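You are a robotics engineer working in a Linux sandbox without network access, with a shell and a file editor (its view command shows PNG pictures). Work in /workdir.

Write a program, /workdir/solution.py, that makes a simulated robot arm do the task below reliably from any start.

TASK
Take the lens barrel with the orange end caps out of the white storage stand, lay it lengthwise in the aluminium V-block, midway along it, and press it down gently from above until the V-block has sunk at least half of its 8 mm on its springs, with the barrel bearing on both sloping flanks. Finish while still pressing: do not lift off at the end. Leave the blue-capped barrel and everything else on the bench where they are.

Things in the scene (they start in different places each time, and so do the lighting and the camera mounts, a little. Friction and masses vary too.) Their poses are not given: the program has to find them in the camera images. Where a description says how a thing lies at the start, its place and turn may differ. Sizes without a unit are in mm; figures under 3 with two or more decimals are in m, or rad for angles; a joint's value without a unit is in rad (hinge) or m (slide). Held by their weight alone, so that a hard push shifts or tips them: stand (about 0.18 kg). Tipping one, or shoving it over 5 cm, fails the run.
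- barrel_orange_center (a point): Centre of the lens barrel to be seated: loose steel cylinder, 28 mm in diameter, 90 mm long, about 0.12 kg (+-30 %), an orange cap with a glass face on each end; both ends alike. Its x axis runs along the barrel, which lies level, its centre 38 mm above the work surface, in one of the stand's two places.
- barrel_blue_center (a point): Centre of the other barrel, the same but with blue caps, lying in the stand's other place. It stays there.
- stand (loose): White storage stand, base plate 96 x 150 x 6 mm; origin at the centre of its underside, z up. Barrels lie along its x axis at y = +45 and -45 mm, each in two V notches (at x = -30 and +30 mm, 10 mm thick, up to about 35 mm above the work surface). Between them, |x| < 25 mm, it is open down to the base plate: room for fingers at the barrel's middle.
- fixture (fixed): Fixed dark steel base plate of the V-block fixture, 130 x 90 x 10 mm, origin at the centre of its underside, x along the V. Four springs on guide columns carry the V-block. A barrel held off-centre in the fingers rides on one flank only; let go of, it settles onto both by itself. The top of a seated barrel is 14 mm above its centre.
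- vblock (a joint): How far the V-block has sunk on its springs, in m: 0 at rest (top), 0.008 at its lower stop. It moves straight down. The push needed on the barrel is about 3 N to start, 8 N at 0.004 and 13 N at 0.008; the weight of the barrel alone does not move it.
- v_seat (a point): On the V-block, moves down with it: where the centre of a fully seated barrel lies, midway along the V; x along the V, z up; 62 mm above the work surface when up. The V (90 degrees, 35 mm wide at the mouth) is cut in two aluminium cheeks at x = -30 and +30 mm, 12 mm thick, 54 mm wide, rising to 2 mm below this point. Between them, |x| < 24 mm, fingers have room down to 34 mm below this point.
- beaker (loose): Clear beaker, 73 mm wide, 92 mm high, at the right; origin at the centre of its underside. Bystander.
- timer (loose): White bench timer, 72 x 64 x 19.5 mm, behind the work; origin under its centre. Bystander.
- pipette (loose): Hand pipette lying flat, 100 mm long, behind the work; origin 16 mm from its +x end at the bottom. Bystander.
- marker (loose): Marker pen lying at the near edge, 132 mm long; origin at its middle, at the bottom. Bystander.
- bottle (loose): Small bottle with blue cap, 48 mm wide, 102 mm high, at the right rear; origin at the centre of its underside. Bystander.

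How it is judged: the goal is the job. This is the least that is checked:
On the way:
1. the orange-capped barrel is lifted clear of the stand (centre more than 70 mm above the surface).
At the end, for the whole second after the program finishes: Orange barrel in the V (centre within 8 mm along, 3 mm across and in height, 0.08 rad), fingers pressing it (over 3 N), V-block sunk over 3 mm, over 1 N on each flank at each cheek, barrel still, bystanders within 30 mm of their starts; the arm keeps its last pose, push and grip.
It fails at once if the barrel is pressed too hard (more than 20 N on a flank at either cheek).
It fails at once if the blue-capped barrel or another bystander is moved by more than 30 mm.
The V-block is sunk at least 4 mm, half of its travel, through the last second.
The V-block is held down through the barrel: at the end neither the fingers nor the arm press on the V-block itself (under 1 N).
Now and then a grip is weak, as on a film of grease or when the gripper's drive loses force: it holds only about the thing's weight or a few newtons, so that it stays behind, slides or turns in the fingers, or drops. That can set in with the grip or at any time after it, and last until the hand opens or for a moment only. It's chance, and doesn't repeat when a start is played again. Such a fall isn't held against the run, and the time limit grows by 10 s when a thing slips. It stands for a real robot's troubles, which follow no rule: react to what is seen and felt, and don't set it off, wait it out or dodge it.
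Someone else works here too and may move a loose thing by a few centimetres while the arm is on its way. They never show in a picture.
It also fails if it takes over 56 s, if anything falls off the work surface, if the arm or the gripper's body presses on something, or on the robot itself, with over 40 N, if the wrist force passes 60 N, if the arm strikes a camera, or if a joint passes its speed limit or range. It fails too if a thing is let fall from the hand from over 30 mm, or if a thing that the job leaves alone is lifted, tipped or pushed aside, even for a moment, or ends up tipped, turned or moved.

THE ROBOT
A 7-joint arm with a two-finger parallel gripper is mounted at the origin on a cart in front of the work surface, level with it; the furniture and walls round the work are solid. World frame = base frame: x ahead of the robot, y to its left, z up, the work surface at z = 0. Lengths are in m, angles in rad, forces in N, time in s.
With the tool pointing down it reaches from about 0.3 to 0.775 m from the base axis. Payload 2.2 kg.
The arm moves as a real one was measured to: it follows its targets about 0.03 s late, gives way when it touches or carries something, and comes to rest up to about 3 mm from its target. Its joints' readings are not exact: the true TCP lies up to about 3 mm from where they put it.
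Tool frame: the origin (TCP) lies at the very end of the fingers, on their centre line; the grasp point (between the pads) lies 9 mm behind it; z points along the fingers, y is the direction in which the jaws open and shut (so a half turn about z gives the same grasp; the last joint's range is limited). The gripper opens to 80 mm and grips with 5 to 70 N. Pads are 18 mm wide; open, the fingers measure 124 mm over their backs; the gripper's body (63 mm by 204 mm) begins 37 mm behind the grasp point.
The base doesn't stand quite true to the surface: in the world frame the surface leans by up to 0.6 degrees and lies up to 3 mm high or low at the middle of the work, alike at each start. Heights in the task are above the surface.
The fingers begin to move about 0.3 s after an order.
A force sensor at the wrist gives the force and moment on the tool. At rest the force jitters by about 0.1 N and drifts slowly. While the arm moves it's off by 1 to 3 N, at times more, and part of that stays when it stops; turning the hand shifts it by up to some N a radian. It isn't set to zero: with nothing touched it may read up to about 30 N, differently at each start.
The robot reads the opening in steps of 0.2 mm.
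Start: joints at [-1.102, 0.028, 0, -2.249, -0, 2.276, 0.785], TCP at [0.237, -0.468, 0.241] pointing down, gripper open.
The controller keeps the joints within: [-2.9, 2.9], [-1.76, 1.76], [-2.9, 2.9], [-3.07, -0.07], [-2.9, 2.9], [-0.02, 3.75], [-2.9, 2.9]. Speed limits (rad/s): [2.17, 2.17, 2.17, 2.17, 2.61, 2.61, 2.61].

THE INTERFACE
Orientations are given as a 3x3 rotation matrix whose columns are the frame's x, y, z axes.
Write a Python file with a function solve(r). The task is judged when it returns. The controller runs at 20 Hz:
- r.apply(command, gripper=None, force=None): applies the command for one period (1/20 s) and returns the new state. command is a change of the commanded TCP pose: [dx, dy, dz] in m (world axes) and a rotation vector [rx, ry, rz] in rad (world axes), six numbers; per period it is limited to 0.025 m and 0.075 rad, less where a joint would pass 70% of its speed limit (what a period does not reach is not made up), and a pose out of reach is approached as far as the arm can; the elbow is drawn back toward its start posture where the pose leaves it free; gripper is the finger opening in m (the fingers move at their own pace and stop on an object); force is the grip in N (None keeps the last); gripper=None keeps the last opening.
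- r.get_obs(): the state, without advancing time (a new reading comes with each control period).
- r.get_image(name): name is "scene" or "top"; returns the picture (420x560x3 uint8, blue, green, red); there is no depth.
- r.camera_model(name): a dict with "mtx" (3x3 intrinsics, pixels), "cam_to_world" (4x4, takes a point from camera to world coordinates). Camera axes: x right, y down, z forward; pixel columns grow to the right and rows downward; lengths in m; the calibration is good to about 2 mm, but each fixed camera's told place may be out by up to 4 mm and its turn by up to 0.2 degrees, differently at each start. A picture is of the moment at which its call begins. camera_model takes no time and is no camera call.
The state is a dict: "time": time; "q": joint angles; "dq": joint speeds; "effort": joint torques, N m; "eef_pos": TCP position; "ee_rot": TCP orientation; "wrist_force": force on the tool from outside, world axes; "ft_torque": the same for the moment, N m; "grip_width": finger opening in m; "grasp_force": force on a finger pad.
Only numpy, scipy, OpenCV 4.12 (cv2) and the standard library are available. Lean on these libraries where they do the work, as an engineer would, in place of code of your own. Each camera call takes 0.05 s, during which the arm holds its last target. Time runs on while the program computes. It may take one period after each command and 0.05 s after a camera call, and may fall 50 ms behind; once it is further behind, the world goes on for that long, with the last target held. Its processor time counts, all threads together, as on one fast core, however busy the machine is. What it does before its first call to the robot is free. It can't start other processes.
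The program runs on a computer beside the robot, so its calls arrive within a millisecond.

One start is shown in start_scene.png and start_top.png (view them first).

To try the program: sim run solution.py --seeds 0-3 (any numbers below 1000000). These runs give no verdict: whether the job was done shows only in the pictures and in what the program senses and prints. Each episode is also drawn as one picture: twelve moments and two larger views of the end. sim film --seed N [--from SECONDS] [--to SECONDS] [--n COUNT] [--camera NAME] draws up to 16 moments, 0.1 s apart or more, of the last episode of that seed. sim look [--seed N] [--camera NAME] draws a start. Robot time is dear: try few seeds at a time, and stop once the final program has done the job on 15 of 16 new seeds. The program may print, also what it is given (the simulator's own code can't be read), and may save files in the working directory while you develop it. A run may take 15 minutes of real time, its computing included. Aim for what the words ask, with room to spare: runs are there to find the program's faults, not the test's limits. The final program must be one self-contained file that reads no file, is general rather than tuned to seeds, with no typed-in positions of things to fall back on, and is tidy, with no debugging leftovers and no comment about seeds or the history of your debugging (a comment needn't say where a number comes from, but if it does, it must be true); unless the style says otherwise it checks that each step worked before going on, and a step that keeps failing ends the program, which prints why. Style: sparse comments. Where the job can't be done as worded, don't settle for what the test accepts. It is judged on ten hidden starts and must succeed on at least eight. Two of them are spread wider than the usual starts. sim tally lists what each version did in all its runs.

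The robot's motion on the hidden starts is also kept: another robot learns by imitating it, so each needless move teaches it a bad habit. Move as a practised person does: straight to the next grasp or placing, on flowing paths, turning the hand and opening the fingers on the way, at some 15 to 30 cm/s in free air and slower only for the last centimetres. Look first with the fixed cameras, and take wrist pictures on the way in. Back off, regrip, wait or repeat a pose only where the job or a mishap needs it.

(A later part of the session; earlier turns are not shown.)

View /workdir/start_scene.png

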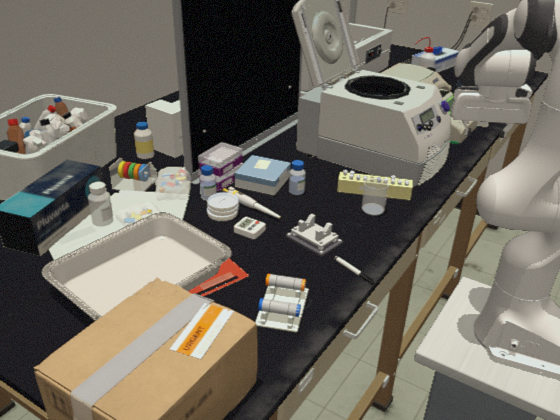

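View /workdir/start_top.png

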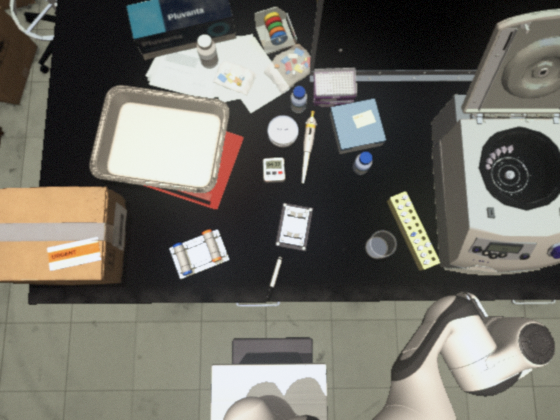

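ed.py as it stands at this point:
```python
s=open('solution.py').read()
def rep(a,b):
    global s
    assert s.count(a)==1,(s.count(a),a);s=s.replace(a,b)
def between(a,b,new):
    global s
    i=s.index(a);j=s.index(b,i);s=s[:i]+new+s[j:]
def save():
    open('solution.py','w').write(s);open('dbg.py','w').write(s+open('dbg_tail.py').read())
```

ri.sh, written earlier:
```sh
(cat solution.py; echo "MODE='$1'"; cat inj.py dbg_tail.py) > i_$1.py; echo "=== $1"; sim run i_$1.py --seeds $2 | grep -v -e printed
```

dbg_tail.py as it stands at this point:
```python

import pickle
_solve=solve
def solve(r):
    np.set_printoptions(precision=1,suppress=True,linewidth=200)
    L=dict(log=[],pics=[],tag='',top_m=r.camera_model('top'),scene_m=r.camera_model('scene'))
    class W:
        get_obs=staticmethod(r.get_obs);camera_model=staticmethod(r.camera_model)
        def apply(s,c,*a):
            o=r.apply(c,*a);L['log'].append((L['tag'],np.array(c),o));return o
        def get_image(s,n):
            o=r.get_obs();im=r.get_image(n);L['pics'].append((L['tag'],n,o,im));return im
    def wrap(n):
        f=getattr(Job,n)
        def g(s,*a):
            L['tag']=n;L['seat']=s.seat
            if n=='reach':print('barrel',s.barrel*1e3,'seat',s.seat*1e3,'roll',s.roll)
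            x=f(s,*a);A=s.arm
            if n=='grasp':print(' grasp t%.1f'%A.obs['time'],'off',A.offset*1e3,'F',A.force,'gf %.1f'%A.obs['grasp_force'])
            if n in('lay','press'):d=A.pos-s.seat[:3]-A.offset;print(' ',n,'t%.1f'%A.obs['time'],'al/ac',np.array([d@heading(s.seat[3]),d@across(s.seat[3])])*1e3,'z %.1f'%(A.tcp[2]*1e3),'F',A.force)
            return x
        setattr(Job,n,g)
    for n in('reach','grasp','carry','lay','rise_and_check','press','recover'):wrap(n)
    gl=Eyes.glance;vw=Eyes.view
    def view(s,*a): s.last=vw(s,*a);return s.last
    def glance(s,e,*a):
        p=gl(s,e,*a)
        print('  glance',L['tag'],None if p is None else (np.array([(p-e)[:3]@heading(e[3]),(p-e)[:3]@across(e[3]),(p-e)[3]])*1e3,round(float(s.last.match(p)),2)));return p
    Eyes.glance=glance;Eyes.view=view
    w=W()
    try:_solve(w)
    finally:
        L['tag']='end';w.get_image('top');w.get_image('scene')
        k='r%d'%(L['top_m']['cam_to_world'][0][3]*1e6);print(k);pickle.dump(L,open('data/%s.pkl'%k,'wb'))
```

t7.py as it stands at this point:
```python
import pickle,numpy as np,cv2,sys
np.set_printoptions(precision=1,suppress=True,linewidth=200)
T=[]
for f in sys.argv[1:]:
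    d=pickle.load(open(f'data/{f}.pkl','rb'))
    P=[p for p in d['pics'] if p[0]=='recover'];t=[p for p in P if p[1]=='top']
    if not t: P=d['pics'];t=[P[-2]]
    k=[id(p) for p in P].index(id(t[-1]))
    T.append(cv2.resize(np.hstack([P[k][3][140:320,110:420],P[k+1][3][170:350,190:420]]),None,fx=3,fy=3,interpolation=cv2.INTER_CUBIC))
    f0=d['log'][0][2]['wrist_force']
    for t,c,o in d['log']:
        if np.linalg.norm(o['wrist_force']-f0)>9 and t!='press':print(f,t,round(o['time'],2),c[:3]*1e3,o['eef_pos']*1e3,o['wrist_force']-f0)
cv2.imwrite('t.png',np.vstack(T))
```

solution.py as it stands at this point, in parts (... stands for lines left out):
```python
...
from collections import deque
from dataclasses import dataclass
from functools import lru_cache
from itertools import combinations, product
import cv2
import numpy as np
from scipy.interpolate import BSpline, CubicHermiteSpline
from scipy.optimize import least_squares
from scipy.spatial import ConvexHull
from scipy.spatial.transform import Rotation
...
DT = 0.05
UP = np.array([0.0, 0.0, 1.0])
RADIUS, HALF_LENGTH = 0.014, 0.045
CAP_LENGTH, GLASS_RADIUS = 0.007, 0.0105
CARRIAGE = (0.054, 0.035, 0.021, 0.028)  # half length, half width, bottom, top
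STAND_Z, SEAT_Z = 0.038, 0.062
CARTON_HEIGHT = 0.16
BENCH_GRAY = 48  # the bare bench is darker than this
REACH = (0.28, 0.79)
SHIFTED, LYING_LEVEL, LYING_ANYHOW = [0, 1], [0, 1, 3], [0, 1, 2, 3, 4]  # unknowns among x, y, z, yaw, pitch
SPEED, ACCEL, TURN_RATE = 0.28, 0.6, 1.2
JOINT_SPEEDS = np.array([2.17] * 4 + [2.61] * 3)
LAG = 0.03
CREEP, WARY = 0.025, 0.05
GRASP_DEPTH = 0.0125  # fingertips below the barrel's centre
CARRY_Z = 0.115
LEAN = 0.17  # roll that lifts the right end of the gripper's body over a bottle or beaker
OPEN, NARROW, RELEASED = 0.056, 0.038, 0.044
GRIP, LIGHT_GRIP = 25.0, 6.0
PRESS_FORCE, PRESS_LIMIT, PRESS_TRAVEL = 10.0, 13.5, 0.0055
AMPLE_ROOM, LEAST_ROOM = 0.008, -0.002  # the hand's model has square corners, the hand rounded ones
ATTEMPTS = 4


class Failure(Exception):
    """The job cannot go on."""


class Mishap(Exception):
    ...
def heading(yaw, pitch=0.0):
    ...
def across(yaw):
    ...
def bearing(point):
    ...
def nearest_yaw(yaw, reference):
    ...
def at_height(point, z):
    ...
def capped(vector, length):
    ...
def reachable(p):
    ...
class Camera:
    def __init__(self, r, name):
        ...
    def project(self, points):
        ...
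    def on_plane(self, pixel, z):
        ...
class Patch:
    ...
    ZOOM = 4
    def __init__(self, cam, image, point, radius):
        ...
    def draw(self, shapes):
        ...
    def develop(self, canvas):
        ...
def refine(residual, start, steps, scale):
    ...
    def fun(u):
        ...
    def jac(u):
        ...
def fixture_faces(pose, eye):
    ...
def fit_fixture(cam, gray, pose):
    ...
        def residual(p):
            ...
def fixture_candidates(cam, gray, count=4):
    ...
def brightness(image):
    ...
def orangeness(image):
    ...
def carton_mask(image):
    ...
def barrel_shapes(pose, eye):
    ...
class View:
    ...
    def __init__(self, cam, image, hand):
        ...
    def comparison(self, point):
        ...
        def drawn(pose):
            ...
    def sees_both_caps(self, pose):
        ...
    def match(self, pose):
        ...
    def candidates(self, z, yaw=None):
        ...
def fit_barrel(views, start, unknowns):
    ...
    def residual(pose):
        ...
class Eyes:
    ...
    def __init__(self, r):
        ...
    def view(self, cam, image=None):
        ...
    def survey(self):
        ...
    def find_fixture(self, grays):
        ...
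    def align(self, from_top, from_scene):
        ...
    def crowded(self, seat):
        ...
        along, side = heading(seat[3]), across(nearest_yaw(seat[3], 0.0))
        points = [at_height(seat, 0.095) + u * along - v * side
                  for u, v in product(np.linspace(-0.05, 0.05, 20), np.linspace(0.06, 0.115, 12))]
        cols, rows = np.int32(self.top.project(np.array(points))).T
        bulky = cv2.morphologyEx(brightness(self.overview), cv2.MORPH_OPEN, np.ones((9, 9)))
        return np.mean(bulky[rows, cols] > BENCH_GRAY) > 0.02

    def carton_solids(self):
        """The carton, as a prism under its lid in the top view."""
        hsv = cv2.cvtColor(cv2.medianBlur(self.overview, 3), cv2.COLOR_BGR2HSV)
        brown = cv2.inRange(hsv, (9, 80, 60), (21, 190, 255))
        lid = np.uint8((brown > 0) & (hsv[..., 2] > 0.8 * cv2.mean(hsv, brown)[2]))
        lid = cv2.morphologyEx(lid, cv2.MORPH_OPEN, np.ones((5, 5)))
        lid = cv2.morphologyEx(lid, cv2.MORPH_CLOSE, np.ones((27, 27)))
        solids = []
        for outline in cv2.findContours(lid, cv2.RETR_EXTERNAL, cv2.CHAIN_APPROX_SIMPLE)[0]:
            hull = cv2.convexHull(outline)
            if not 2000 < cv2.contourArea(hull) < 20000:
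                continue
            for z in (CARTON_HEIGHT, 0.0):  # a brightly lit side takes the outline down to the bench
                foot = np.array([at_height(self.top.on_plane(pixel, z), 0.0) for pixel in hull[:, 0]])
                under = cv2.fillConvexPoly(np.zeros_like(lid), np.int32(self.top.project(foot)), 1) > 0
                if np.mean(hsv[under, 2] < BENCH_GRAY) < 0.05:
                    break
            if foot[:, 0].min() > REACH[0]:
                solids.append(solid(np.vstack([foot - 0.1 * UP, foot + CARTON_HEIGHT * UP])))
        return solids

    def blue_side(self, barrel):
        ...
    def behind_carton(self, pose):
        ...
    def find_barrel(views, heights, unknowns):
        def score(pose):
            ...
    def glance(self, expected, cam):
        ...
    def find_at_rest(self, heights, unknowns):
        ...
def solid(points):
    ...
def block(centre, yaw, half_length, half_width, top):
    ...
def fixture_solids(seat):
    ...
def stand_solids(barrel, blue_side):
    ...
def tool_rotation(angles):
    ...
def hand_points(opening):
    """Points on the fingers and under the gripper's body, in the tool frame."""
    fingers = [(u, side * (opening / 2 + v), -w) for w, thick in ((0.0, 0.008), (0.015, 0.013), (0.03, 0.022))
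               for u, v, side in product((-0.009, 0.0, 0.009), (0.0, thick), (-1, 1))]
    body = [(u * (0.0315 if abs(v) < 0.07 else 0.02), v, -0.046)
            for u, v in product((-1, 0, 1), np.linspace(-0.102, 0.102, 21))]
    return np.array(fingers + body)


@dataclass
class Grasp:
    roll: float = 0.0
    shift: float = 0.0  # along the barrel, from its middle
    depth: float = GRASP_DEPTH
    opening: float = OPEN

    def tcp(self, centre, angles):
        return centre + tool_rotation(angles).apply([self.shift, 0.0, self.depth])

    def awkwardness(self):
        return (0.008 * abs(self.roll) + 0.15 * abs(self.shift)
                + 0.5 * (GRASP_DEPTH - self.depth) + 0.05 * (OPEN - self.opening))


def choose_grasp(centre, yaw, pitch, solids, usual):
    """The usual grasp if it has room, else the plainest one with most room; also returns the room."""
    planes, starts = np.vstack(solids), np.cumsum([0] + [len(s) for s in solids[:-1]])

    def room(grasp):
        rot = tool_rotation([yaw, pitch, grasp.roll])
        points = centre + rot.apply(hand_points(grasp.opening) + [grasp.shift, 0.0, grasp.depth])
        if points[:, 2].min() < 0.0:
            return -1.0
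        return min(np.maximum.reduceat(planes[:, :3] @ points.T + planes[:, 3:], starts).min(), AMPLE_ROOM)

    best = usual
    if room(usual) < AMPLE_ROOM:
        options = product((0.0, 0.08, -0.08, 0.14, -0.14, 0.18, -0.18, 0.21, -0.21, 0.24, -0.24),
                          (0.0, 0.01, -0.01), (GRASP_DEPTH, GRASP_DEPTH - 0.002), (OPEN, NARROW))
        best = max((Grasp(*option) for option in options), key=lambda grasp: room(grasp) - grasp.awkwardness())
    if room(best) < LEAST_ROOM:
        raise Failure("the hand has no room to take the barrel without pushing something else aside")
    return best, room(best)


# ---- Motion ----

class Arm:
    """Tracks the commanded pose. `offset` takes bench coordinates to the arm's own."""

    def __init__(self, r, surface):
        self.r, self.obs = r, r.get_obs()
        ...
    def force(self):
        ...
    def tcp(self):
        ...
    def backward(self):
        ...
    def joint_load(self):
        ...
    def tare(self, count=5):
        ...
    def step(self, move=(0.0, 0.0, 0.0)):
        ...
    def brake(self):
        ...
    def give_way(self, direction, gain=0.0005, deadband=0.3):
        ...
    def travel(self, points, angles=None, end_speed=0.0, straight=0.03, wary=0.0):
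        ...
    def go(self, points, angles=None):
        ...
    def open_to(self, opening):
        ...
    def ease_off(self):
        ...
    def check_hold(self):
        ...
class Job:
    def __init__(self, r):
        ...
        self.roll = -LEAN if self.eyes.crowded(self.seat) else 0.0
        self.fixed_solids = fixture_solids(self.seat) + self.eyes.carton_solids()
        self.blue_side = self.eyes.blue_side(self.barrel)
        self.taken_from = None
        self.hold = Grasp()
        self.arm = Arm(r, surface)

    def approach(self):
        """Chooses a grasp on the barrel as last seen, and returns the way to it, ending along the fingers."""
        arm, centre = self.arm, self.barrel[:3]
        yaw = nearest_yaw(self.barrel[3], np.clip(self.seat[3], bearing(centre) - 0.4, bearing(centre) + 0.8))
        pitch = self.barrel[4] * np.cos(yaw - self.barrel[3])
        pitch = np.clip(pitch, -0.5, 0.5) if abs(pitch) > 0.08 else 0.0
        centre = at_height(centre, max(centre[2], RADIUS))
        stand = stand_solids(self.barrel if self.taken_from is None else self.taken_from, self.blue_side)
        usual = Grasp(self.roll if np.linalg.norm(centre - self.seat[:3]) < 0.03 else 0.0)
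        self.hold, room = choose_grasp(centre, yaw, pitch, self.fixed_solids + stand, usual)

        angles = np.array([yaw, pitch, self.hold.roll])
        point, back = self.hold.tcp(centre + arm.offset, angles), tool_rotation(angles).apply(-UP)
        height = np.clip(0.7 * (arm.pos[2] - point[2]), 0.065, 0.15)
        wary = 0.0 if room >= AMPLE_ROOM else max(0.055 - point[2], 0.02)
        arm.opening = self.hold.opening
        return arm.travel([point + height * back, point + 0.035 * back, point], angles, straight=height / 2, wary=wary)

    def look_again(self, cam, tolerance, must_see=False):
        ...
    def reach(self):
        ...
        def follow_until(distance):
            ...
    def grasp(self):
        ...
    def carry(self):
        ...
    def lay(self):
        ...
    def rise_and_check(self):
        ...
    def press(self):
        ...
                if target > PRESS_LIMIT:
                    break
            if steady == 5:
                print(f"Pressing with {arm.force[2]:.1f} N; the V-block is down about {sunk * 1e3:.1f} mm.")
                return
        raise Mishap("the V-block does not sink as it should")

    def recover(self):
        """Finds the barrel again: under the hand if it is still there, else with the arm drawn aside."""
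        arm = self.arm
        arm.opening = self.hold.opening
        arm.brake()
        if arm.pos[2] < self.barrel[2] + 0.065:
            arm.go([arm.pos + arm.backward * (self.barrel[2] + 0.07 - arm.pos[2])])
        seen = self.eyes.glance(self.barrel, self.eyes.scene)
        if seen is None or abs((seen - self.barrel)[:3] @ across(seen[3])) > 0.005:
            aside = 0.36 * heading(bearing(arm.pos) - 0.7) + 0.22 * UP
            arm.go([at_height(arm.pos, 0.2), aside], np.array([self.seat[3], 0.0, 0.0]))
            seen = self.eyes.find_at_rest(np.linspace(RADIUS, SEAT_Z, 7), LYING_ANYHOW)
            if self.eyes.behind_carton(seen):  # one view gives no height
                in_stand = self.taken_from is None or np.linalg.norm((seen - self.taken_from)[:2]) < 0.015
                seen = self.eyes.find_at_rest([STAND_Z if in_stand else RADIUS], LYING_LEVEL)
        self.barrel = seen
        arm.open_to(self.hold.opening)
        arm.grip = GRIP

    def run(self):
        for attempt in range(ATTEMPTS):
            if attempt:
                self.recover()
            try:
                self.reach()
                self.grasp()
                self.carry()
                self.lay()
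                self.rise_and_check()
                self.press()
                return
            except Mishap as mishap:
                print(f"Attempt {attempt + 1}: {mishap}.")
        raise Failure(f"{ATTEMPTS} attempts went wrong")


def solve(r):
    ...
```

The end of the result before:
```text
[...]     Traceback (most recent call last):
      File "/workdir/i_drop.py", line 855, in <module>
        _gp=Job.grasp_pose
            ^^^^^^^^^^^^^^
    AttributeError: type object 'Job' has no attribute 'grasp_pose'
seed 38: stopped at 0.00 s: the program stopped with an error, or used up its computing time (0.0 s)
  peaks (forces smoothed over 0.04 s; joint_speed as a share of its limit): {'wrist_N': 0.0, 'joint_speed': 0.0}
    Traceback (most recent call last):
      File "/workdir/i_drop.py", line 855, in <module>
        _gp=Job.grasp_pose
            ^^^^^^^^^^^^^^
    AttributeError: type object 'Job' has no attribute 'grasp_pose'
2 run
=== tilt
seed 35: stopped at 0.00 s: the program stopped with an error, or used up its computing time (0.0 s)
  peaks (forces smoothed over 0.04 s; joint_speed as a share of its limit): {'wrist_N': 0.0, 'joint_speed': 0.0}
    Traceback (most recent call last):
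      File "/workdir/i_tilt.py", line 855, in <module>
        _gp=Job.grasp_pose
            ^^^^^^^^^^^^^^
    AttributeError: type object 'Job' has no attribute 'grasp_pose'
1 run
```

```bash
cd /workdir; python3 - <<'E'
from ed import *
rep("0.15 * abs(self.shift)","0.4 * abs(self.shift)")
rep("def recover(self):","def recover(self, thorough):")
rep("        seen = self.eyes.glance(self.barrel, self.eyes.scene)\n","        seen = None if thorough else self.eyes.glance(self.barrel, self.eyes.scene)\n")
rep("self.recover()","self.recover(thorough=attempt > 1)")
save()
t=open('inj.py').read();i=t.index('_gp=');j=t.index('_c=Job')
open('inj.py','w').write(t[:i]+'''_ap=Job.approach
def _g(s):
    b=s.barrel
    if MODE=='tilt' and s.n==0:s.barrel=np.r_[b[:4],-.45];s.taken_from=b
    p=_ap(s);s.barrel=b;return p
Job.approach=_g
'''+t[j:])
E
(cat solution.py; echo "MODE='x'"; cat inj.py dbg_tail.py) | python3 - && { sh ri.sh drop 37-38; sh ri.sh drop 40-42; sh ri.sh tilt 35; } | grep -v -e drawn -e printed
```

```text
=== drop
seed 37: stopped at 6.37 s: the program stopped with an error, or used up its computing time (6.37 s, 0.07 s of it while the program computed)
  peaks (forces smoothed over 0.04 s; joint_speed as a share of its limit): {'wrist_N': 3.99, 'joint_speed': 0.32}
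    Traceback (most recent call last):
      File "/workdir/i_drop.py", line 906, in solve
        try:_solve(w)
            ~~~~~~^^^
      File "/workdir/i_drop.py", line 844, in solve
        Job(r).run()
        ~~~~~~~~~~^^
      File "/workdir/i_drop.py", line 828, in run
        self.recover(thorough=attempt > 1)
        ~~~~~~~~~~~~^^^^^^^^^^^^^^^^^^^^^^
    TypeError: solve.<locals>.wrap.<locals>.g() got an unexpected keyword argument 'thorough'
    barrel [ 449.   195.3   38.  -112.4    0. ] seat [ 662.5 -117.7   62.   238.5    0. ] roll -0.17
      glance reach (array([-0.8,  1.4,  0.6]), 0.93)
      glance grasp (array([-1.3,  1.8, -0. ]), 0.9)
     grasp t4.9 off [-0.1 -1.2  0.2] F [ 0.  -0.2 -0.5] gf 19.0
    drop at 16
    Attempt 1: the barrel is not in the fingers.
    r316303
seed 38: stopped at 6.57 s: the program stopped with an error, or used up its computing time (6.57 s, 0.17 s of it while the program computed)
  peaks (forces smoothed over 0.04 s; joint_speed as a share of its limit): {'wrist_N': 3.07, 'joint_speed': 0.32}
    Traceback (most recent call last):
      File "/workdir/i_drop.py", line 906, in solve
        try:_solve(w)
            ~~~~~~^^^
      File "/workdir/i_drop.py", line 844, in solve
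        Job(r).run()
        ~~~~~~~~~~^^
      File "/workdir/i_drop.py", line 828, in run
        self.recover(thorough=attempt > 1)
        ~~~~~~~~~~~~^^^^^^^^^^^^^^^^^^^^^^
    TypeError: solve.<locals>.wrap.<locals>.g() got an unexpected keyword argument 'thorough'
    barrel [481.5 107.4  38.  191.7   0. ] seat [ 449.3 -220.4   62.  -108.7    0. ] roll -0.17
      glance reach (array([ 0.5, -1.1,  3.9]), 0.92)
      glance grasp (array([ 0.,  0., -0.]), 0.86)
     grasp t4.7 off [-0.   0.   0.7] F [-0.2  0.1  0. ] gf 19.1
    drop at 23
    Attempt 1: the barrel is not in the fingers.
    r296255
2 run
=== drop
seed 40: stopped at 7.20 s: the program stopped with an error, or used up its computing time (7.2 s, 0.1 s of it while the program computed)
  peaks (forces smoothed over 0.04 s; joint_speed as a share of its limit): {'wrist_N': 4.14, 'joint_speed': 0.3}
    Traceback (most recent call last):
      File "/workdir/i_drop.py", line 906, in solve
        try:_solve(w)
            ~~~~~~^^^
      File "/workdir/i_drop.py", line 844, in solve
        Job(r).run()
        ~~~~~~~~~~^^
      File "/workdir/i_drop.py", line 828, in run
        self.recover(thorough=attempt > 1)
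        ~~~~~~~~~~~~^^^^^^^^^^^^^^^^^^^^^^
    TypeError: solve.<locals>.wrap.<locals>.g() got an unexpected keyword argument 'thorough'
    barrel [ 558.4  211.7   38.  -433.3    0. ] seat [ 542.  -261.6   62.  -292.9    0. ] roll -0.17
      glance reach (array([ 0.6,  0.1, 11.5]), 0.91)
      glance grasp (array([0., 0., 0.]), 0.92)
     grasp t5.1 off [ 0.   0.  -3.1] F [-0.3 -0.2 -0.1] gf 19.2
    drop at 28
    Attempt 1: the barrel is not in the fingers.
    r285060
seed 41: stopped at 6.91 s: the program stopped with an error, or used up its computing time (6.91 s, 0.11 s of it while the program computed)
  peaks (forces smoothed over 0.04 s; joint_speed as a share of its limit): {'wrist_N': 3.11, 'joint_speed': 0.37}
    Traceback (most recent call last):
      File "/workdir/i_drop.py", line 906, in solve
        try:_solve(w)
            ~~~~~~^^^
      File "/workdir/i_drop.py", line 844, in solve
        Job(r).run()
        ~~~~~~~~~~^^
      File "/workdir/i_drop.py", line 828, in run
        self.recover(thorough=attempt > 1)
        ~~~~~~~~~~~~^^^^^^^^^^^^^^^^^^^^^^
    TypeError: solve.<locals>.wrap.<locals>.g() got an unexpected keyword argument 'thorough'
    barrel [508.8 183.4  38.   78.9   0. ] seat [613.1 -68.8  62.  426.5   0. ] roll 0.0
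      glance reach (array([-0.1,  0.8, -4.5]), 0.94)
      glance grasp (array([-0.7,  1.7, -0. ]), 0.92)
     grasp t4.9 off [-0.   0.1  0.9] F [-0.4  0.2 -0.2] gf 19.1
    drop at 26
    Attempt 1: the barrel is not in the fingers.
    r293725
seed 42: stopped at 5.95 s: the program stopped with an error, or used up its computing time (5.95 s, 0.15 s of it while the program computed)
  peaks (forces smoothed over 0.04 s; joint_speed as a share of its limit): {'wrist_N': 4.21, 'joint_speed': 0.28}
    Traceback (most recent call last):
      File "/workdir/i_drop.py", line 906, in solve
        try:_solve(w)
            ~~~~~~^^^
      File "/workdir/i_drop.py", line 844, in solve
        Job(r).run()
        ~~~~~~~~~~^^
      File "/workdir/i_drop.py", line 828, in run
        self.recover(thorough=attempt > 1)
        ~~~~~~~~~~~~^^^^^^^^^^^^^^^^^^^^^^
    TypeError: solve.<locals>.wrap.<locals>.g() got an unexpected keyword argument 'thorough'
    barrel [548.6 102.9  38.  204.8   0. ] seat [ 566.7 -211.8   62.    53.8    0. ] roll 0.0
      glance reach (array([-0.5,  1.1, -2.2]), 0.93)
      glance grasp (array([-1.1,  1.5, -0. ]), 0.9)
     grasp t4.8 off [-0.4  1.7 -0.1] F [0.3 0.1 0.3] gf 18.5
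    drop at 10
    Attempt 1: the barrel is not in the fingers.
    r286175
3 run
=== tilt
seed 35: ran (12.85 s, 0.1 s of it while the program computed)
  peaks (forces smoothed over 0.04 s; joint_speed as a share of its limit): {'wrist_N': 9.74, 'joint_speed': 0.45}
    barrel [499.2  99.9  38.  382.    0. ] seat [ 485.9 -263.    62.  -476.4    0. ] roll -0.17
      glance reach (array([ 0.1, -0.6,  9.2]), 0.93)
      glance grasp (array([-0. ,  0.3, -0. ]), 0.89)
     grasp t5.1 off [-0.3  0.7  1.3] F [ 0.4 -0.2  0.3] gf 19.7
      lay t9.2 al/ac [0.  0.6] z 49.8 F [-0.2  0.3  1.5]
      glance rise_and_check (array([ 1.9, -1.1,  0. ]), 0.92)
    Pressing with 9.9 N; the V-block is down about 6.2 mm.
      press t11.4 al/ac [-2.9  2.8] z 65.9 F [-0.3  0.2  9.9]
    r308224
1 run
```

```bash
cd /workdir; sed -i 's/def g(s,\*a):/def g(s,*a,**kw):/; s/x=f(s,\*a);/x=f(s,*a,**kw);/' dbg_tail.py; cat solution.py dbg_tail.py > dbg.py
sh ri.sh drop 37 > o.txt; cat o.txt; grep -q Traceback o.txt || sh ri.sh drop 40-42 | grep -v drawn
```

```text
=== drop
seed 37: ran (10.36 s, 0.06 s of it while the program computed)
  peaks (forces smoothed over 0.04 s; joint_speed as a share of its limit): {'wrist_N': 3.28, 'joint_speed': 0.35}
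    barrel [ 449.   195.3   38.  -112.4    0. ] seat [ 662.5 -117.7   62.   238.5    0. ] roll -0.17
      glance reach (array([-0.9,  1.4, -0. ]), 0.93)
      glance grasp (array([-0.9,  1.4, -0. ]), 0.9)
     grasp t4.9 off [-0.1 -0.9  0.2] F [-0.  -0.4  0.1] gf 19.0
    drop at 16
    Attempt 1: the barrel is not in the fingers.
      glance recover None
    barrel [599.1 -72.6  14.8 265.6  24.6] seat [ 662.5 -117.7   62.   238.5    0. ] roll -0.17
    Stopped: the hand has no room to take the barrel without pushing something else aside.
    r316303
seed 37 drawn, picture: /workdir/pics/film_75_37.png
1 run
=== drop
seed 40: ran (11.19 s, 0.09 s of it while the program computed)
  peaks (forces smoothed over 0.04 s; joint_speed as a share of its limit): {'wrist_N': 3.42, 'joint_speed': 0.35}
    barrel [ 558.4  211.7   38.  -433.3    0. ] seat [ 542.  -261.6   62.  -292.9    0. ] roll -0.17
      glance reach (array([ 0.5,  0.2, 15.9]), 0.92)
      glance grasp (array([0., 0., 0.]), 0.92)
     grasp t5.1 off [-0.  -0.  -3.1] F [-0.3 -0.2  0.1] gf 19.2
    drop at 28
    Attempt 1: the barrel is not in the fingers.
      glance recover None
    barrel [ 520.3 -194.    15.3 -278.    27.1] seat [ 542.  -261.6   62.  -292.9    0. ] roll -0.17
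    Stopped: the hand has no room to take the barrel without pushing something else aside.
    r285060
seed 41: ran (19.35 s, 0.1 s of it while the program computed)
  peaks (forces smoothed over 0.04 s; joint_speed as a share of its limit): {'wrist_N': 10.14, 'joint_speed': 0.37}
    barrel [508.8 183.4  38.   78.9   0. ] seat [613.1 -68.8  62.  426.5   0. ] roll 0.0
      glance reach (array([-0.1,  0.9, -6.1]), 0.94)
      glance grasp (array([-0.7,  1.7, -0. ]), 0.91)
     grasp t4.9 off [-0.   0.   0.9] F [-0.4  0.2  0. ] gf 19.1
    drop at 26
    Attempt 1: the barrel is not in the fingers.
      glance recover None
    barrel [612.  -69.   63.7 429.7  25.4] seat [613.1 -68.8  62.  426.5   0. ] roll 0.0
      glance reach (array([ 0.4,  0.5, 16.2]), 0.92)
      glance grasp (array([0., 0., 0.]), 0.88)
     grasp t13.9 off [-0.   0.   0.9] F [ 0.5 -0.7  0.2] gf 18.6
      lay t15.8 al/ac [0.  0.3] z 50.6 F [-0.1  0.3  1.9]
      glance rise_and_check (array([-0.2, -1.7,  0. ]), 0.89)
    Pressing with 10.0 N; the V-block is down about 6.8 mm.
      press t17.9 al/ac [-2.6  1.6] z 66.2 F [-0.6  0.  10. ]
    r293725
seed 42: ran (9.87 s, 0.12 s of it while the program computed)
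  peaks (forces smoothed over 0.04 s; joint_speed as a share of its limit): {'wrist_N': 3.37, 'joint_speed': 0.33}
    barrel [548.6 102.9  38.  204.8   0. ] seat [ 566.7 -211.8   62.    53.8    0. ] roll 0.0
      glance reach (array([-0.4,  0.8, -3.5]), 0.93)
      glance grasp (array([-1. ,  1.6, -0. ]), 0.9)
     grasp t4.7 off [-0.4  2.  -0.1] F [ 0.4 -0.   0.4] gf 18.4
    drop at 10
    Attempt 1: the barrel is not in the fingers.
      glance recover None
    barrel [ 601.  -149.5   15.3  113.    49. ] seat [ 566.7 -211.8   62.    53.8    0. ] roll 0.0
    Stopped: the hand has no room to take the barrel without pushing something else aside.
    r286175
3 run
```

```bash
cd /workdir; python3 - <<'E'
from ed import *
between("    def tcp(self, centre","    def awkw",'''    def tcp(self, centre, angles):
        return centre + tool_rotation(angles).apply([self.shift, self.aside, self.depth])

    def room(self, centre, yaw, pitch, solids):
        """The least gap between the hand and the solids, counted up to AMPLE_ROOM."""
        angles = [yaw, pitch, self.roll]
        points = self.tcp(centre, angles) + tool_rotation(angles).apply(hand_points(self.opening))
        if points[:, 2].min() < 0.0:
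            return -1.0
        return min(AMPLE_ROOM, *((points @ faces[:, :3].T + faces[:, 3]).max(1).min() for faces in solids))

''')
rep("    opening: float = OPEN\n","    opening: float = OPEN\n    aside: float = 0.0\n")
between("def choose_grasp","# ---- Motion",'''GRASPS = [Grasp(*option) for option in product(
    (0.0, 0.08, -0.08, 0.14, -0.14, 0.18, -0.18, 0.21, -0.21, 0.24, -0.24),
    (0.0, 0.01, -0.01), (GRASP_DEPTH, GRASP_DEPTH - 0.002), (OPEN, NARROW))]


''')
between("    def approach","        point, back =",'''    def situation(self):
        """The barrel's centre, the hand's yaw and pitch for it, and the solids round it."""
        centre = at_height(self.barrel, max(self.barrel[2], RADIUS))
        yaw = nearest_yaw(self.barrel[3], np.clip(self.seat[3], bearing(centre) - 0.4, bearing(centre) + 0.8))
        pitch = self.barrel[4] * np.cos(yaw - self.barrel[3])
        pitch = np.clip(pitch, -0.5, 0.5) if abs(pitch) > 0.08 else 0.0
        stand = stand_solids(self.barrel if self.taken_from is None else self.taken_from, self.blue_side)
        return centre, yaw, pitch, self.fixed_solids + stand

    def choose_grasp(self):
        """The usual grasp if it has ample room, else the plainest with most room; None if none fits."""
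        situation = self.situation()
        usual = Grasp(self.roll if np.linalg.norm((self.barrel - self.seat)[:3]) < 0.03 else 0.0)
        if usual.room(*situation) >= AMPLE_ROOM:
            return usual
        best = max(GRASPS, key=lambda grasp: grasp.room(*situation) - grasp.awkwardness())
        return best if best.room(*situation) >= LEAST_ROOM else None

    def approach(self, hold=None):
        """The way to a grasp on the barrel as last seen, ending along the fingers."""
        arm = self.arm
        self.hold = hold or self.choose_grasp()
        if self.hold is None:
            raise Failure("the hand has no room to take the barrel without pushing something else aside")
        centre, yaw, pitch, solids = self.situation()
        room = self.hold.room(centre, yaw, pitch, solids)
        angles = np.array([yaw, pitch, self.hold.roll])
''')
rep("    def recover(",'''    def draw_clear(self):
        """Draws a fallen barrel away from what it has rolled against, with a fingertip on its shoulder."""
        arm = self.arm
        centre, yaw, pitch, solids = self.situation()
        sign = max((-1, 1), key=lambda s: Grasp().room(centre + s * DRAW * across(yaw), yaw, pitch, solids))
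        away = sign * across(yaw)
        hooks = [Grasp(-sign * roll, shift, -0.0063, 0.04, -sign * 0.0075)
                 for roll, shift in product((0.2, 0.35), (0.0, 0.015, -0.015))]
        hook = max(hooks, key=lambda grasp: grasp.room(centre, yaw, pitch, solids) - grasp.awkwardness())
        if (centre[2] > RADIUS + 0.008 or hook.room(centre, yaw, pitch, solids) < LEAST_ROOM
                or not self.eyes.bare(centre + DRAW * away, yaw)):
            raise Failure("the barrel lies where it can be neither gripped nor drawn clear")
        for left in self.approach(hook):
            if left > 0.03:
                arm.tare(15)
            elif arm.force[2] > 4.0:
                arm.ease_off()
                break
        floor = hook.tcp(centre + arm.offset, arm.angles)[2] - 0.006
        for _ in range(20):
            sink = np.clip(0.0005 * (2.5 - arm.force[2]), -0.0005, 0.001)
            arm.step(away * DRAW / 20 - UP * min(sink, arm.pos[2] - floor))
            if np.linalg.norm(arm.force) > 15.0:
                raise Failure("the barrel is stuck")
        self.barrel = self.barrel + np.r_[DRAW * away, 0.0, 0.0]

    def recover(''')
rep("""                self.recover(thorough=attempt > 1)
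""","""                self.recover(thorough=attempt > 1)
                for _ in range(2):
                    if self.choose_grasp() is None:
                        self.draw_clear()
                        self.recover(thorough=False)
""")
rep("    def carton_solids",'''    def bare(self, centre, yaw):
        """Whether the bench was empty, at the start, under a barrel and fingers at this place."""
        points = [at_height(centre, 0.0) + u * heading(yaw) + v * across(yaw)
                  for u, v in product(np.linspace(-HALF_LENGTH, HALF_LENGTH, 20), np.linspace(-0.02, 0.02, 10))]
        cols, rows = np.int32(self.top.project(np.array(points))).T
        return np.mean(brightness(self.overview)[rows, cols] > 3 * BENCH_GRAY) < 0.02

    def carton_solids''')
rep("ATTEMPTS = 4","DRAW = 0.035\nATTEMPTS = 4")
save()
E
sed -i 's/^def _g(s):/def _g(s,*a):/; s/p=_ap(s)/p=_ap(s,*a)/' inj.py; sed -i "s/'press','recover')/'press','recover','draw_clear')/" dbg_tail.py
python3 - <<'E' && sh ri.sh drop 40
import pickle,numpy as np
from solution import *
for f,b in(('r316303',[599.1,-72.6,14.8,265.6,24.6]),('r285060',[520.3,-194,15.3,-278,27]),('r286175',[601,-149.5,15.3,113,49]),('r296255',[473.2,-30.2,15.5,136.1,39.2])):
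    d=pickle.load(open(f'data/{f}.pkl','rb'));o=d['pics'][0][2]
    class R:
        def camera_model(s,n): return d[n+'_m']
        def get_obs(s): return o
        def apply(s,*a): return o
        def get_image(s,n): return d['pics'][n=='scene'][3]
    j=Job(R());j.taken_from=j.barrel;j.barrel=np.array(b)/1e3;print(j.choose_grasp())
    S=j.situation()
    try:j.draw_clear();print(j.hold,j.hold.room(*S),j.choose_grasp())
    except Failure as e:print(e)
E
```

```text
None
Grasp(roll=-0.35, shift=0.0, depth=-0.0063, opening=0.04, aside=-0.0075) 0.0064480333340111995 Grasp(roll=0.0, shift=0.01, depth=0.0125, opening=0.056, aside=0.0)
None
Grasp(roll=-0.35, shift=0.0, depth=-0.0063, opening=0.04, aside=-0.0075) 0.006239004802831065 Grasp(roll=0.0, shift=0.0, depth=0.0125, opening=0.056, aside=0.0)
None
Grasp(roll=-0.35, shift=0.0, depth=-0.0063, opening=0.04, aside=-0.0075) 0.0077867977015161904 Grasp(roll=0.0, shift=0.0, depth=0.0125, opening=0.056, aside=0.0)
None
Grasp(roll=0.35, shift=0.0, depth=-0.0063, opening=0.04, aside=0.0075) 0.0024676517619513644 Grasp(roll=0.14, shift=0.0, depth=0.0105, opening=0.056, aside=0.0)
=== drop
seed 40: ran (27.88 s, 0.08 s of it while the program computed)
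  peaks (forces smoothed over 0.04 s; joint_speed as a share of its limit): {'wrist_N': 9.89, 'joint_speed': 0.44}
    barrel [ 558.4  211.7   38.  -433.3    0. ] seat [ 542.  -261.6   62.  -292.9    0. ] roll -0.17
      glance reach (array([ 0.6, -0.2,  4.5]), 0.9)
      glance grasp (array([0., 0., 0.]), 0.92)
     grasp t5.1 off [ 0.   0.  -3.1] F [-0.3 -0.  -0. ] gf 19.2
    drop at 28
    Attempt 1: the barrel is not in the fingers.
      glance recover None
      glance recover (array([ 0.1,  5.2, 24.3]), 0.94)
    barrel [ 526.8 -154.    15.6 -252.3   30. ] seat [ 542.  -261.6   62.  -292.9    0. ] roll -0.17
      glance reach (array([-0.3,  0.5,  6.4]), 0.94)
      glance grasp (array([ 0.2, -0.3,  0. ]), 0.9)
     grasp t21.6 off [ 0.   0.  -3.1] F [ 0.1  0.1 -0.2] gf 19.3
      lay t24.5 al/ac [0. 0.] z 50.2 F [0.2 0.1 0.3]
      glance rise_and_check (array([-0.4, -1.6,  0. ]), 0.9)
    Pressing with 10.1 N; the V-block is down about 6.0 mm.
      press t26.5 al/ac [-2.5  2. ] z 66.5 F [-0.1  0.4 10.1]
    r285060
seed 40 drawn, picture: /workdir/pics/film_79_40.png
1 run
```

```bash
cd /workdir; sed -i 's/@ across(seen\[3\])) > 0.005:/@ across(seen[3])) > 0.008:/' solution.py; { sh ri.sh drop 37-38; sh ri.sh drop 42; } | grep -v -e drawn -e glance -e printed; sed -n '1,45p;/^# ---- Motion/,$p' solution.py; awk 'length>120' solution.py
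```

```text
=== drop
seed 37: ran (23.41 s, 0.06 s of it while the program computed)
  peaks (forces smoothed over 0.04 s; joint_speed as a share of its limit): {'wrist_N': 9.84, 'joint_speed': 0.67}
    barrel [ 449.   195.3   38.  -112.4    0. ] seat [ 662.5 -117.7   62.   238.5    0. ] roll -0.17
     grasp t4.9 off [-0.1 -0.9  0.2] F [-0.  -0.4  0.1] gf 19.0
    drop at 16
    Attempt 1: the barrel is not in the fingers.
    barrel [589.2 -35.3  14.8 265.6  24.6] seat [ 662.5 -117.7   62.   238.5    0. ] roll -0.17
     grasp t16.6 off [-0.1 -0.9  0.2] F [0.1 0.  0.4] gf 15.6
      lay t20.0 al/ac [10.  2.] z 58.3 F [0.1 0.2 1.2]
    Pressing with 10.2 N; the V-block is down about 6.6 mm.
      press t22.0 al/ac [-2.3  5.4] z 67.5 F [-0.8  0.2 10.2]
    r316303
seed 38: ran (27.27 s, 0.22 s of it while the program computed)
  peaks (forces smoothed over 0.04 s; joint_speed as a share of its limit): {'wrist_N': 10.01, 'joint_speed': 0.6}
    barrel [481.5 107.4  38.  191.7   0. ] seat [ 449.3 -220.4   62.  -108.7    0. ] roll -0.17
     grasp t4.7 off [-0.1  0.5  0.7] F [-0.4  0.2  0.2] gf 18.5
    drop at 23
    Attempt 1: the barrel is not in the fingers.
    barrel [493.9 -38.7  18.4 190.4  72.9] seat [ 449.3 -220.4   62.  -108.7    0. ] roll -0.17
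     grasp t20.6 off [-0.1  0.5  0.7] F [-0.  -0.1  0.2] gf 19.2
      lay t23.7 al/ac [-0.  -1.6] z 52.8 F [-0.7 -0.   0.6]
    Pressing with 10.1 N; the V-block is down about 6.3 mm.
      press t25.9 al/ac [-3.1  0.6] z 65.2 F [-0.7  0.3 10.1]
    r296255
2 run
=== drop
seed 42: ran (26.92 s, 0.12 s of it while the program computed)
  peaks (forces smoothed over 0.04 s; joint_speed as a share of its limit): {'wrist_N': 10.06, 'joint_speed': 0.41}
    barrel [548.6 102.9  38.  204.8   0. ] seat [ 566.7 -211.8   62.    53.8    0. ] roll 0.0
     grasp t4.7 off [-0.4  2.  -0.1] F [ 0.4 -0.   0.4] gf 18.4
    drop at 10
    Attempt 1: the barrel is not in the fingers.
    barrel [ 599.3 -130.9   15.3  139.3   45.4] seat [ 566.7 -211.8   62.    53.8    0. ] roll 0.0
     grasp t20.4 off [-0.4  2.  -0.1] F [ 0.3 -0.1 -0.4] gf 19.8
      lay t23.4 al/ac [-0.   1.6] z 51.7 F [-0.   0.6  0.9]
    Pressing with 10.0 N; the V-block is down about 6.6 mm.
      press t25.5 al/ac [-2.6  2.4] z 66.5 F [-0.4  0.2 10. ]
    r286175
1 run
"""Seats the orange-capped lens barrel in the V-block and holds it pressed down."""
from collections import deque
from dataclasses import dataclass
from functools import lru_cache
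from itertools import combinations, product

import cv2
import numpy as np
from scipy.interpolate import BSpline, CubicHermiteSpline
from scipy.optimize import least_squares
from scipy.spatial import ConvexHull
from scipy.spatial.transform import Rotation

cv2.setNumThreads(1)

DT = 0.05
UP = np.array([0.0, 0.0, 1.0])
RADIUS, HALF_LENGTH = 0.014, 0.045
CAP_LENGTH, GLASS_RADIUS = 0.007, 0.0105
CARRIAGE = (0.054, 0.035, 0.021, 0.028)  # half length, half width, bottom, top
STAND_Z, SEAT_Z = 0.038, 0.062
CARTON_HEIGHT = 0.16
BENCH_GRAY = 48  # the bare bench is darker than this
REACH = (0.28, 0.79)
SHIFTED, LYING_LEVEL, LYING_ANYHOW = [0, 1], [0, 1, 3], [0, 1, 2, 3, 4]  # unknowns among x, y, z, yaw, pitch

SPEED, ACCEL, TURN_RATE = 0.28, 0.6, 1.2
JOINT_SPEEDS = np.array([2.17] * 4 + [2.61] * 3)
LAG = 0.03
CREEP, WARY = 0.025, 0.05
GRASP_DEPTH = 0.0125  # fingertips below the barrel's centre
CARRY_Z = 0.115
LEAN = 0.17  # roll that lifts the right end of the gripper's body over a bottle or beaker
OPEN, NARROW, RELEASED = 0.056, 0.038, 0.044
GRIP, LIGHT_GRIP = 25.0, 6.0
PRESS_FORCE, PRESS_LIMIT, PRESS_TRAVEL = 10.0, 13.5, 0.0055
AMPLE_ROOM, LEAST_ROOM = 0.008, -0.002  # the hand's model has square corners, the hand rounded ones
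DRAW = 0.035
ATTEMPTS = 4


class Failure(Exception):
    """The job cannot go on."""


# ---- Motion ----

class Arm:
    """Tracks the commanded pose. `offset` takes bench coordinates to the arm's own."""

    def __init__(self, r, surface):
        self.r, self.obs = r, r.get_obs()
        self.offset = surface * UP
        self.pos = np.array(self.obs["eef_pos"])
        self.angles = np.array([bearing(self.obs["ee_rot"][:, 0]), 0.0, 0.0])  # yaw, pitch, roll
        self.rot = Rotation.from_matrix(self.obs["ee_rot"])
        self.velocity = np.zeros(3)
        self.opening, self.grip = OPEN, GRIP
        self.readings = deque([self.obs["wrist_force"]], maxlen=15)
        self.zero = self.readings[0]

    @property
    def force(self):
        return self.obs["wrist_force"] - self.zero

    @property
    def tcp(self):
        return np.array(self.obs["eef_pos"])

    @property
    def backward(self):
        return self.rot.apply(-UP)

    @property
    def joint_load(self):
        return np.max(np.abs(self.obs["dq"]) / JOINT_SPEEDS)

    def tare(self, count=5):
        self.zero = np.median(list(self.readings)[-count:], axis=0)

    def step(self, move=(0.0, 0.0, 0.0)):
        rot = tool_rotation(self.angles)
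        move, turn = capped(move, 0.02), capped((rot * self.rot.inv()).as_rotvec(), 0.07)
        before = self.obs
        self.obs = self.r.apply(np.r_[move, turn], self.opening, self.grip)
        self.pos, self.rot, self.velocity = self.pos + move, Rotation.from_rotvec(turn) * self.rot, move / DT
        self.readings.append(self.obs["wrist_force"])
        if self.joint_load > 0.67:  # the controller cut the command short: go on from where the arm got to
            turned = Rotation.from_matrix(self.obs["ee_rot"] @ before["ee_rot"].T)
            self.pos = self.tcp + (self.tcp - before["eef_pos"]) * LAG / DT
            self.rot = turned ** (LAG / DT) * Rotation.from_matrix(self.obs["ee_rot"])

    def brake(self):
        for share in (0.7, 0.5, 0.0):
            self.step(self.velocity * DT * share)

    def give_way(self, direction, gain=0.0005, deadband=0.3):
        """The move along a direction that eases the force felt along it."""
        push = self.force @ direction
        return direction * np.clip(gain * (push - np.clip(push, -deadband, deadband)), -0.001, 0.001)

    def travel(self, points, angles=None, end_speed=0.0, straight=0.03, wary=0.0):
        """Follows a spline steered by the points, yielding the distance left after each period.

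        The hand has finished turning `straight` before the end, and goes slowly for the last `wary`."""
        speed = np.linalg.norm(self.velocity)
        lead = [self.pos + self.velocity * 0.06] if speed > 2 * CREEP else []
        control = np.array([self.pos, *lead, *points])
        degree = min(2, len(control) - 1)
        knots = np.r_[[0] * degree, np.linspace(0, 1, len(control) - degree + 1), [1] * degree]
        path = BSpline(knots, control, degree)(np.linspace(0, 1, 200))
        chords = np.diff(path, axis=0)
        gaps = np.linalg.norm(chords, axis=1) + 1e-9
        s = np.r_[0, np.cumsum(gaps)]
        bend = np.linalg.norm(np.diff(chords / gaps[:, None], axis=0), axis=1) / gaps[1:]

        start = self.angles
        turn = np.zeros(3) if angles is None else angles - start
        turning = max(s[-1] - straight, s[-1] / 2)
        limit = np.minimum(SPEED, np.sqrt(1.5 * ACCEL / (np.pad(bend, 1) + 1e-6)))
        sweep = max(np.linalg.norm(turn), abs(turn[0] - bearing(path[-1]) + bearing(path[0])), 1e-6)
        limit[s < turning] = np.minimum(limit[s < turning], TURN_RATE * turning / (1.5 * sweep))
        limit = np.minimum(limit, CREEP + 5.0 * (s[-1] - s))
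        limit = np.minimum(limit, WARY + 5.0 * np.maximum(s[-1] - s - wary, 0.0))
        limit[0], limit[-1] = min(speed, limit[0]), end_speed
        v = np.sqrt(np.min(limit ** 2 + 2 * ACCEL * np.abs(s[:, None] - s), axis=1))
        t = np.r_[0, np.cumsum(2 * gaps / (v[1:] + v[:-1]))]

        progress = CubicHermiteSpline(t, s, v)
        clock, pace = 0.0, 1.0
        while clock < t[-1]:
            pace = min(1.0, pace + 0.1, pace * np.sqrt(0.52 / (self.joint_load + 1e-6)))
            clock = min(clock + pace * DT, t[-1])
            done = float(progress(clock))
            u = min(done / turning, 1.0)
            self.angles = start + turn * u * u * (3 - 2 * u)
            self.step(np.array([np.interp(done, s, axis) for axis in path.T]) - self.pos)
            yield s[-1] - done

    def go(self, points, angles=None):
        for _ in self.travel(points, angles):
            pass

    def open_to(self, opening):
        self.opening = opening
        for _ in range(30):
            if self.obs["grip_width"] > opening - 0.008:
                return
            self.step()
        raise Failure("the fingers do not open")

    def ease_off(self):
        self.step(UP * np.clip(self.tcp[2] - self.pos[2] + 0.001, 0.001, 0.02))
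        self.step()

    def check_hold(self):
        if abs(self.obs["grip_width"] - 2 * RADIUS) > 0.004:
            raise Mishap("the barrel is not in the fingers")


# ---- The job ----

class Job:
    def __init__(self, r):
        self.eyes = Eyes(r)
        self.seat, self.barrel, surface = self.eyes.survey()
        self.roll = -LEAN if self.eyes.crowded(self.seat) else 0.0
        self.fixed_solids = fixture_solids(self.seat) + self.eyes.carton_solids()
        self.blue_side = self.eyes.blue_side(self.barrel)
        self.taken_from = None
        self.hold = Grasp()
        self.arm = Arm(r, surface)

    def situation(self):
        """The barrel's centre, the hand's yaw and pitch for it, and the solids round it."""
        centre = at_height(self.barrel, max(self.barrel[2], RADIUS))
        yaw = nearest_yaw(self.barrel[3], np.clip(self.seat[3], bearing(centre) - 0.4, bearing(centre) + 0.8))
        pitch = self.barrel[4] * np.cos(yaw - self.barrel[3])
        pitch = np.clip(pitch, -0.5, 0.5) if abs(pitch) > 0.08 else 0.0
        stand = stand_solids(self.barrel if self.taken_from is None else self.taken_from, self.blue_side)
        return centre, yaw, pitch, self.fixed_solids + stand

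    def choose_grasp(self):
        """The usual grasp if it has ample room, else the plainest with most room; None if none fits."""
        situation = self.situation()
        usual = Grasp(self.roll if np.linalg.norm((self.barrel - self.seat)[:3]) < 0.03 else 0.0)
        if usual.room(*situation) >= AMPLE_ROOM:
            return usual
        best = max(GRASPS, key=lambda grasp: grasp.room(*situation) - grasp.awkwardness())
        return best if best.room(*situation) >= LEAST_ROOM else None

    def approach(self, hold=None):
        """The way to a grasp on the barrel as last seen, ending along the fingers."""
        arm = self.arm
        self.hold = hold or self.choose_grasp()
        if self.hold is None:
            raise Failure("the hand has no room to take the barrel without pushing something else aside")
        centre, yaw, pitch, solids = self.situation()
        room = self.hold.room(centre, yaw, pitch, solids)
        angles = np.array([yaw, pitch, self.hold.roll])
        point, back = self.hold.tcp(centre + arm.offset, angles), tool_rotation(angles).apply(-UP)
        height = np.clip(0.7 * (arm.pos[2] - point[2]), 0.065, 0.15)
        wary = 0.0 if room >= AMPLE_ROOM else max(0.055 - point[2], 0.02)
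        arm.opening = self.hold.opening
        return arm.travel([point + height * back, point + 0.035 * back, point], angles, straight=height / 2, wary=wary)

    def look_again(self, cam, tolerance, must_see=False):
        """Updates the barrel's pose and says whether it has moved."""
        seen = self.eyes.glance(self.barrel, cam)
        if seen is None:
            if must_see:
                raise Mishap("the barrel is no longer where it was")
            return False
        change = seen - self.barrel
        if np.linalg.norm(change[:2]) < tolerance and abs(change[3]) * HALF_LENGTH < tolerance:
            return False
        self.barrel = seen
        return True

    def reach(self):
        """Brings the open fingers round the barrel, following it if it is moved meanwhile."""
        arm, eyes = self.arm, self.eyes

        def follow_until(distance):
            next(left for left in path if left < distance)

        path = self.approach()
        hidden = eyes.behind_carton(self.barrel)
        if hidden and self.barrel[1] - arm.pos[1] > 0.3:
            follow_until(0.36)
            if self.look_again(eyes.top, 0.004):
                path = self.approach()
        if arm.pos[2] - self.barrel[2] > 0.1:
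            follow_until(0.1)
            if self.look_again(eyes.scene, 0.004, must_see=not hidden):
                path = self.approach()
        arm.tare()
        for left in path:
            if arm.force[2] > 7.0:
                arm.ease_off()
                if left > 0.008:
                    raise Mishap("the fingers met something on the way down")
                break

    def grasp(self):
        """Closes gently, centring the hand on the barrel so that the stand is not dragged along."""
        arm = self.arm
        if self.look_again(self.eyes.scene, 0.009):
            raise Mishap("the barrel moved at the last moment")
        side, start = across(arm.angles[0]), arm.pos
        for k in range(26):
            arm.opening = min(self.hold.opening, 0.042 - 0.0014 * k) if k < 12 else 0.0
            fingers_moving = k > 7
            if not fingers_moving:
                arm.tare()
            arm.step(arm.give_way(side, gain=0.0008) * fingers_moving)
            if k > 16 and arm.obs["grasp_force"] > GRIP / 2:
                break
        arm.check_hold()
        arm.offset = arm.offset + arm.pos - start
        if self.taken_from is None:
            self.taken_from = self.barrel

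    def carry(self):
        arm = self.arm
        angles = np.array([self.seat[3], 0.0, self.roll])
        goal = self.hold.tcp(self.seat[:3] + arm.offset + 0.011 * UP, angles)
        height = CARRY_Z if np.linalg.norm((goal - arm.pos)[:2]) > 0.025 else goal[2] + 0.012
        rise, fall = arm.pos + arm.backward * (height - arm.pos[2]) / arm.backward[2], at_height(goal, height)
        corner = capped(0.3 * (fall - rise), 0.07)
        points = [arm.pos + 0.01 * arm.backward, rise, rise + corner, fall - corner, fall, goal]
        for left in arm.travel(points, angles, end_speed=CREEP):
            arm.check_hold()
            if left > 0.035:
                arm.tare(15)
            elif arm.force[2] > 6.0:
                arm.ease_off()
                return
        if np.linalg.norm(arm.force) < 2.5:
            arm.tare(3)

    def lay(self):
        """Lowers the barrel, letting the flanks steer it to the bottom of the V, and lets go."""
        arm = self.arm
        self.barrel = self.seat
        side = across(self.seat[3])
        seated = self.seat[2] + arm.offset[2] - self.hold.depth
        settled = 0
        for _ in range(70):
            move = arm.give_way(side) - UP * np.clip(0.0004 * (3.5 - arm.force[2]), -0.001, CREEP * DT)
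            arm.step(0.6 * move + 0.4 * arm.velocity * DT)
            arm.check_hold()
            if arm.tcp[2] < seated - 0.014:
                raise Failure("the V-block is not felt where it was seen")
            touching, high = arm.force[2] > 2.7, arm.tcp[2] > seated + 0.007
            if touching and high:
                arm.grip = LIGHT_GRIP  # lets a barrel that has turned in the fingers swing level
            settled = settled + 1 if touching and abs(arm.force @ side) < 0.7 else 0
            if settled >= (14 if high else 2):
                break
        arm.open_to(RELEASED)

    def rise_and_check(self):
        """Lifts the fingers just over the barrel, shuts them and sees that it lies in the seat."""
        arm = self.arm
        along, side = heading(self.seat[3]), across(self.seat[3])
        middle = arm.pos - self.hold.tcp(np.zeros(3), arm.angles)
        over = at_height(middle, self.seat[2] + arm.offset[2] + RADIUS + 0.008)
        for left in arm.travel([over], np.array([self.seat[3], 0.0, 0.0]), straight=0.0):
            if left < 0.02:
                arm.opening, arm.grip = 0.0, GRIP
        seen = self.eyes.glance(self.seat, self.eyes.scene)
        if seen is None:
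            raise Mishap("the barrel does not lie in the V")
        error = seen - self.seat
        if abs(error[:3] @ side) > 0.007 or abs(error[3]) > 0.15:
            raise Mishap("the barrel lies askew")
        if abs(error[:3] @ along) > 0.005:
            raise Mishap("the barrel is not midway along the V")
        for _ in range(30):
            arm.step()
            if arm.obs["grip_width"] < 0.012:
                return
        raise Mishap("the fingers do not shut")

    def press(self):
        """Presses on top of the barrel until both force and travel say the V-block is well down."""
        arm = self.arm
        arm.tare()
        along, side = heading(self.seat[3]), across(self.seat[3])
        floor = arm.pos[2] - 0.027
        target, touch, steady = PRESS_FORCE, None, 0
        for _ in range(120):
            move = -UP * np.clip(0.0005 * (target - arm.force[2]), -0.001, CREEP * DT)
            if touch is not None:
                move += arm.give_way(along, 0.0003) + arm.give_way(side, 0.0003)
            arm.step(move)
            if arm.force[2] < 2.0:
                touch = None
            elif touch is None:
                touch = arm.tcp[2]
            sunk = 0.0 if touch is None else touch - arm.tcp[2]
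            if arm.tcp[2] < floor or sunk > 0.011:
                raise Mishap("the fingertips slid off the barrel")
            steady = steady + 1 if abs(arm.force[2] - target) < 0.5 else 0
            if steady and sunk < PRESS_TRAVEL:
                target, steady = target + 0.3, 0
                if target > PRESS_LIMIT:
                    break
            if steady == 5:
                print(f"Pressing with {arm.force[2]:.1f} N; the V-block is down about {sunk * 1e3:.1f} mm.")
                return
        raise Mishap("the V-block does not sink as it should")

    def draw_clear(self):
        """Draws a fallen barrel away from what it has rolled against, with a fingertip on its shoulder."""
        arm = self.arm
        centre, yaw, pitch, solids = self.situation()
        sign = max((-1, 1), key=lambda s: Grasp().room(centre + s * DRAW * across(yaw), yaw, pitch, solids))
        away = sign * across(yaw)
        hooks = [Grasp(-sign * roll, shift, -0.0063, 0.04, -sign * 0.0075)
                 for roll, shift in product((0.2, 0.35), (0.0, 0.015, -0.015))]
        hook = max(hooks, key=lambda grasp: grasp.room(centre, yaw, pitch, solids) - grasp.awkwardness())
        if (centre[2] > RADIUS + 0.008 or hook.room(centre, yaw, pitch, solids) < LEAST_ROOM
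                or not self.eyes.bare(centre + DRAW * away, yaw)):
            raise Failure("the barrel lies where it can be neither gripped nor drawn clear")
        for left in self.approach(hook):
            if left > 0.03:
                arm.tare(15)
            elif arm.force[2] > 4.0:
                arm.ease_off()
                break
        floor = hook.tcp(centre + arm.offset, arm.angles)[2] - 0.006
        for _ in range(20):
            sink = np.clip(0.0005 * (2.5 - arm.force[2]), -0.0005, 0.001)
            arm.step(away * DRAW / 20 - UP * min(sink, arm.pos[2] - floor))
            if np.linalg.norm(arm.force) > 15.0:
                raise Failure("the barrel is stuck")
        self.barrel = self.barrel + np.r_[DRAW * away, 0.0, 0.0]

    def recover(self, thorough):
        """Finds the barrel again: under the hand if it is still there, else with the arm drawn aside."""
        arm = self.arm
        arm.opening = self.hold.opening
        arm.brake()
        if arm.pos[2] < self.barrel[2] + 0.065:
            arm.go([arm.pos + arm.backward * (self.barrel[2] + 0.07 - arm.pos[2])])
        seen = None if thorough else self.eyes.glance(self.barrel, self.eyes.scene)
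        if seen is None or abs((seen - self.barrel)[:3] @ across(seen[3])) > 0.008:
            aside = 0.36 * heading(bearing(arm.pos) - 0.7) + 0.22 * UP
            arm.go([at_height(arm.pos, 0.2), aside], np.array([self.seat[3], 0.0, 0.0]))
            seen = self.eyes.find_at_rest(np.linspace(RADIUS, SEAT_Z, 7), LYING_ANYHOW)
            if self.eyes.behind_carton(seen):  # one view gives no height
                in_stand = self.taken_from is None or np.linalg.norm((seen - self.taken_from)[:2]) < 0.015
                seen = self.eyes.find_at_rest([STAND_Z if in_stand else RADIUS], LYING_LEVEL)
        self.barrel = seen
        arm.open_to(self.hold.opening)
        arm.grip = GRIP

    def run(self):
        for attempt in range(ATTEMPTS):
            if attempt:
                self.recover(thorough=attempt > 1)
                for _ in range(2):
                    if self.choose_grasp() is None:
                        self.draw_clear()
                        self.recover(thorough=False)
            try:
                self.reach()
                self.grasp()
                self.carry()
                self.lay()
                self.rise_and_check()
                self.press()
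                return
            except Mishap as mishap:
                print(f"Attempt {attempt + 1}: {mishap}.")
        raise Failure(f"{ATTEMPTS} attempts went wrong")


def solve(r):
    try:
        Job(r).run()
    except Failure as failure:
        print(f"Stopped: {failure}.")
```

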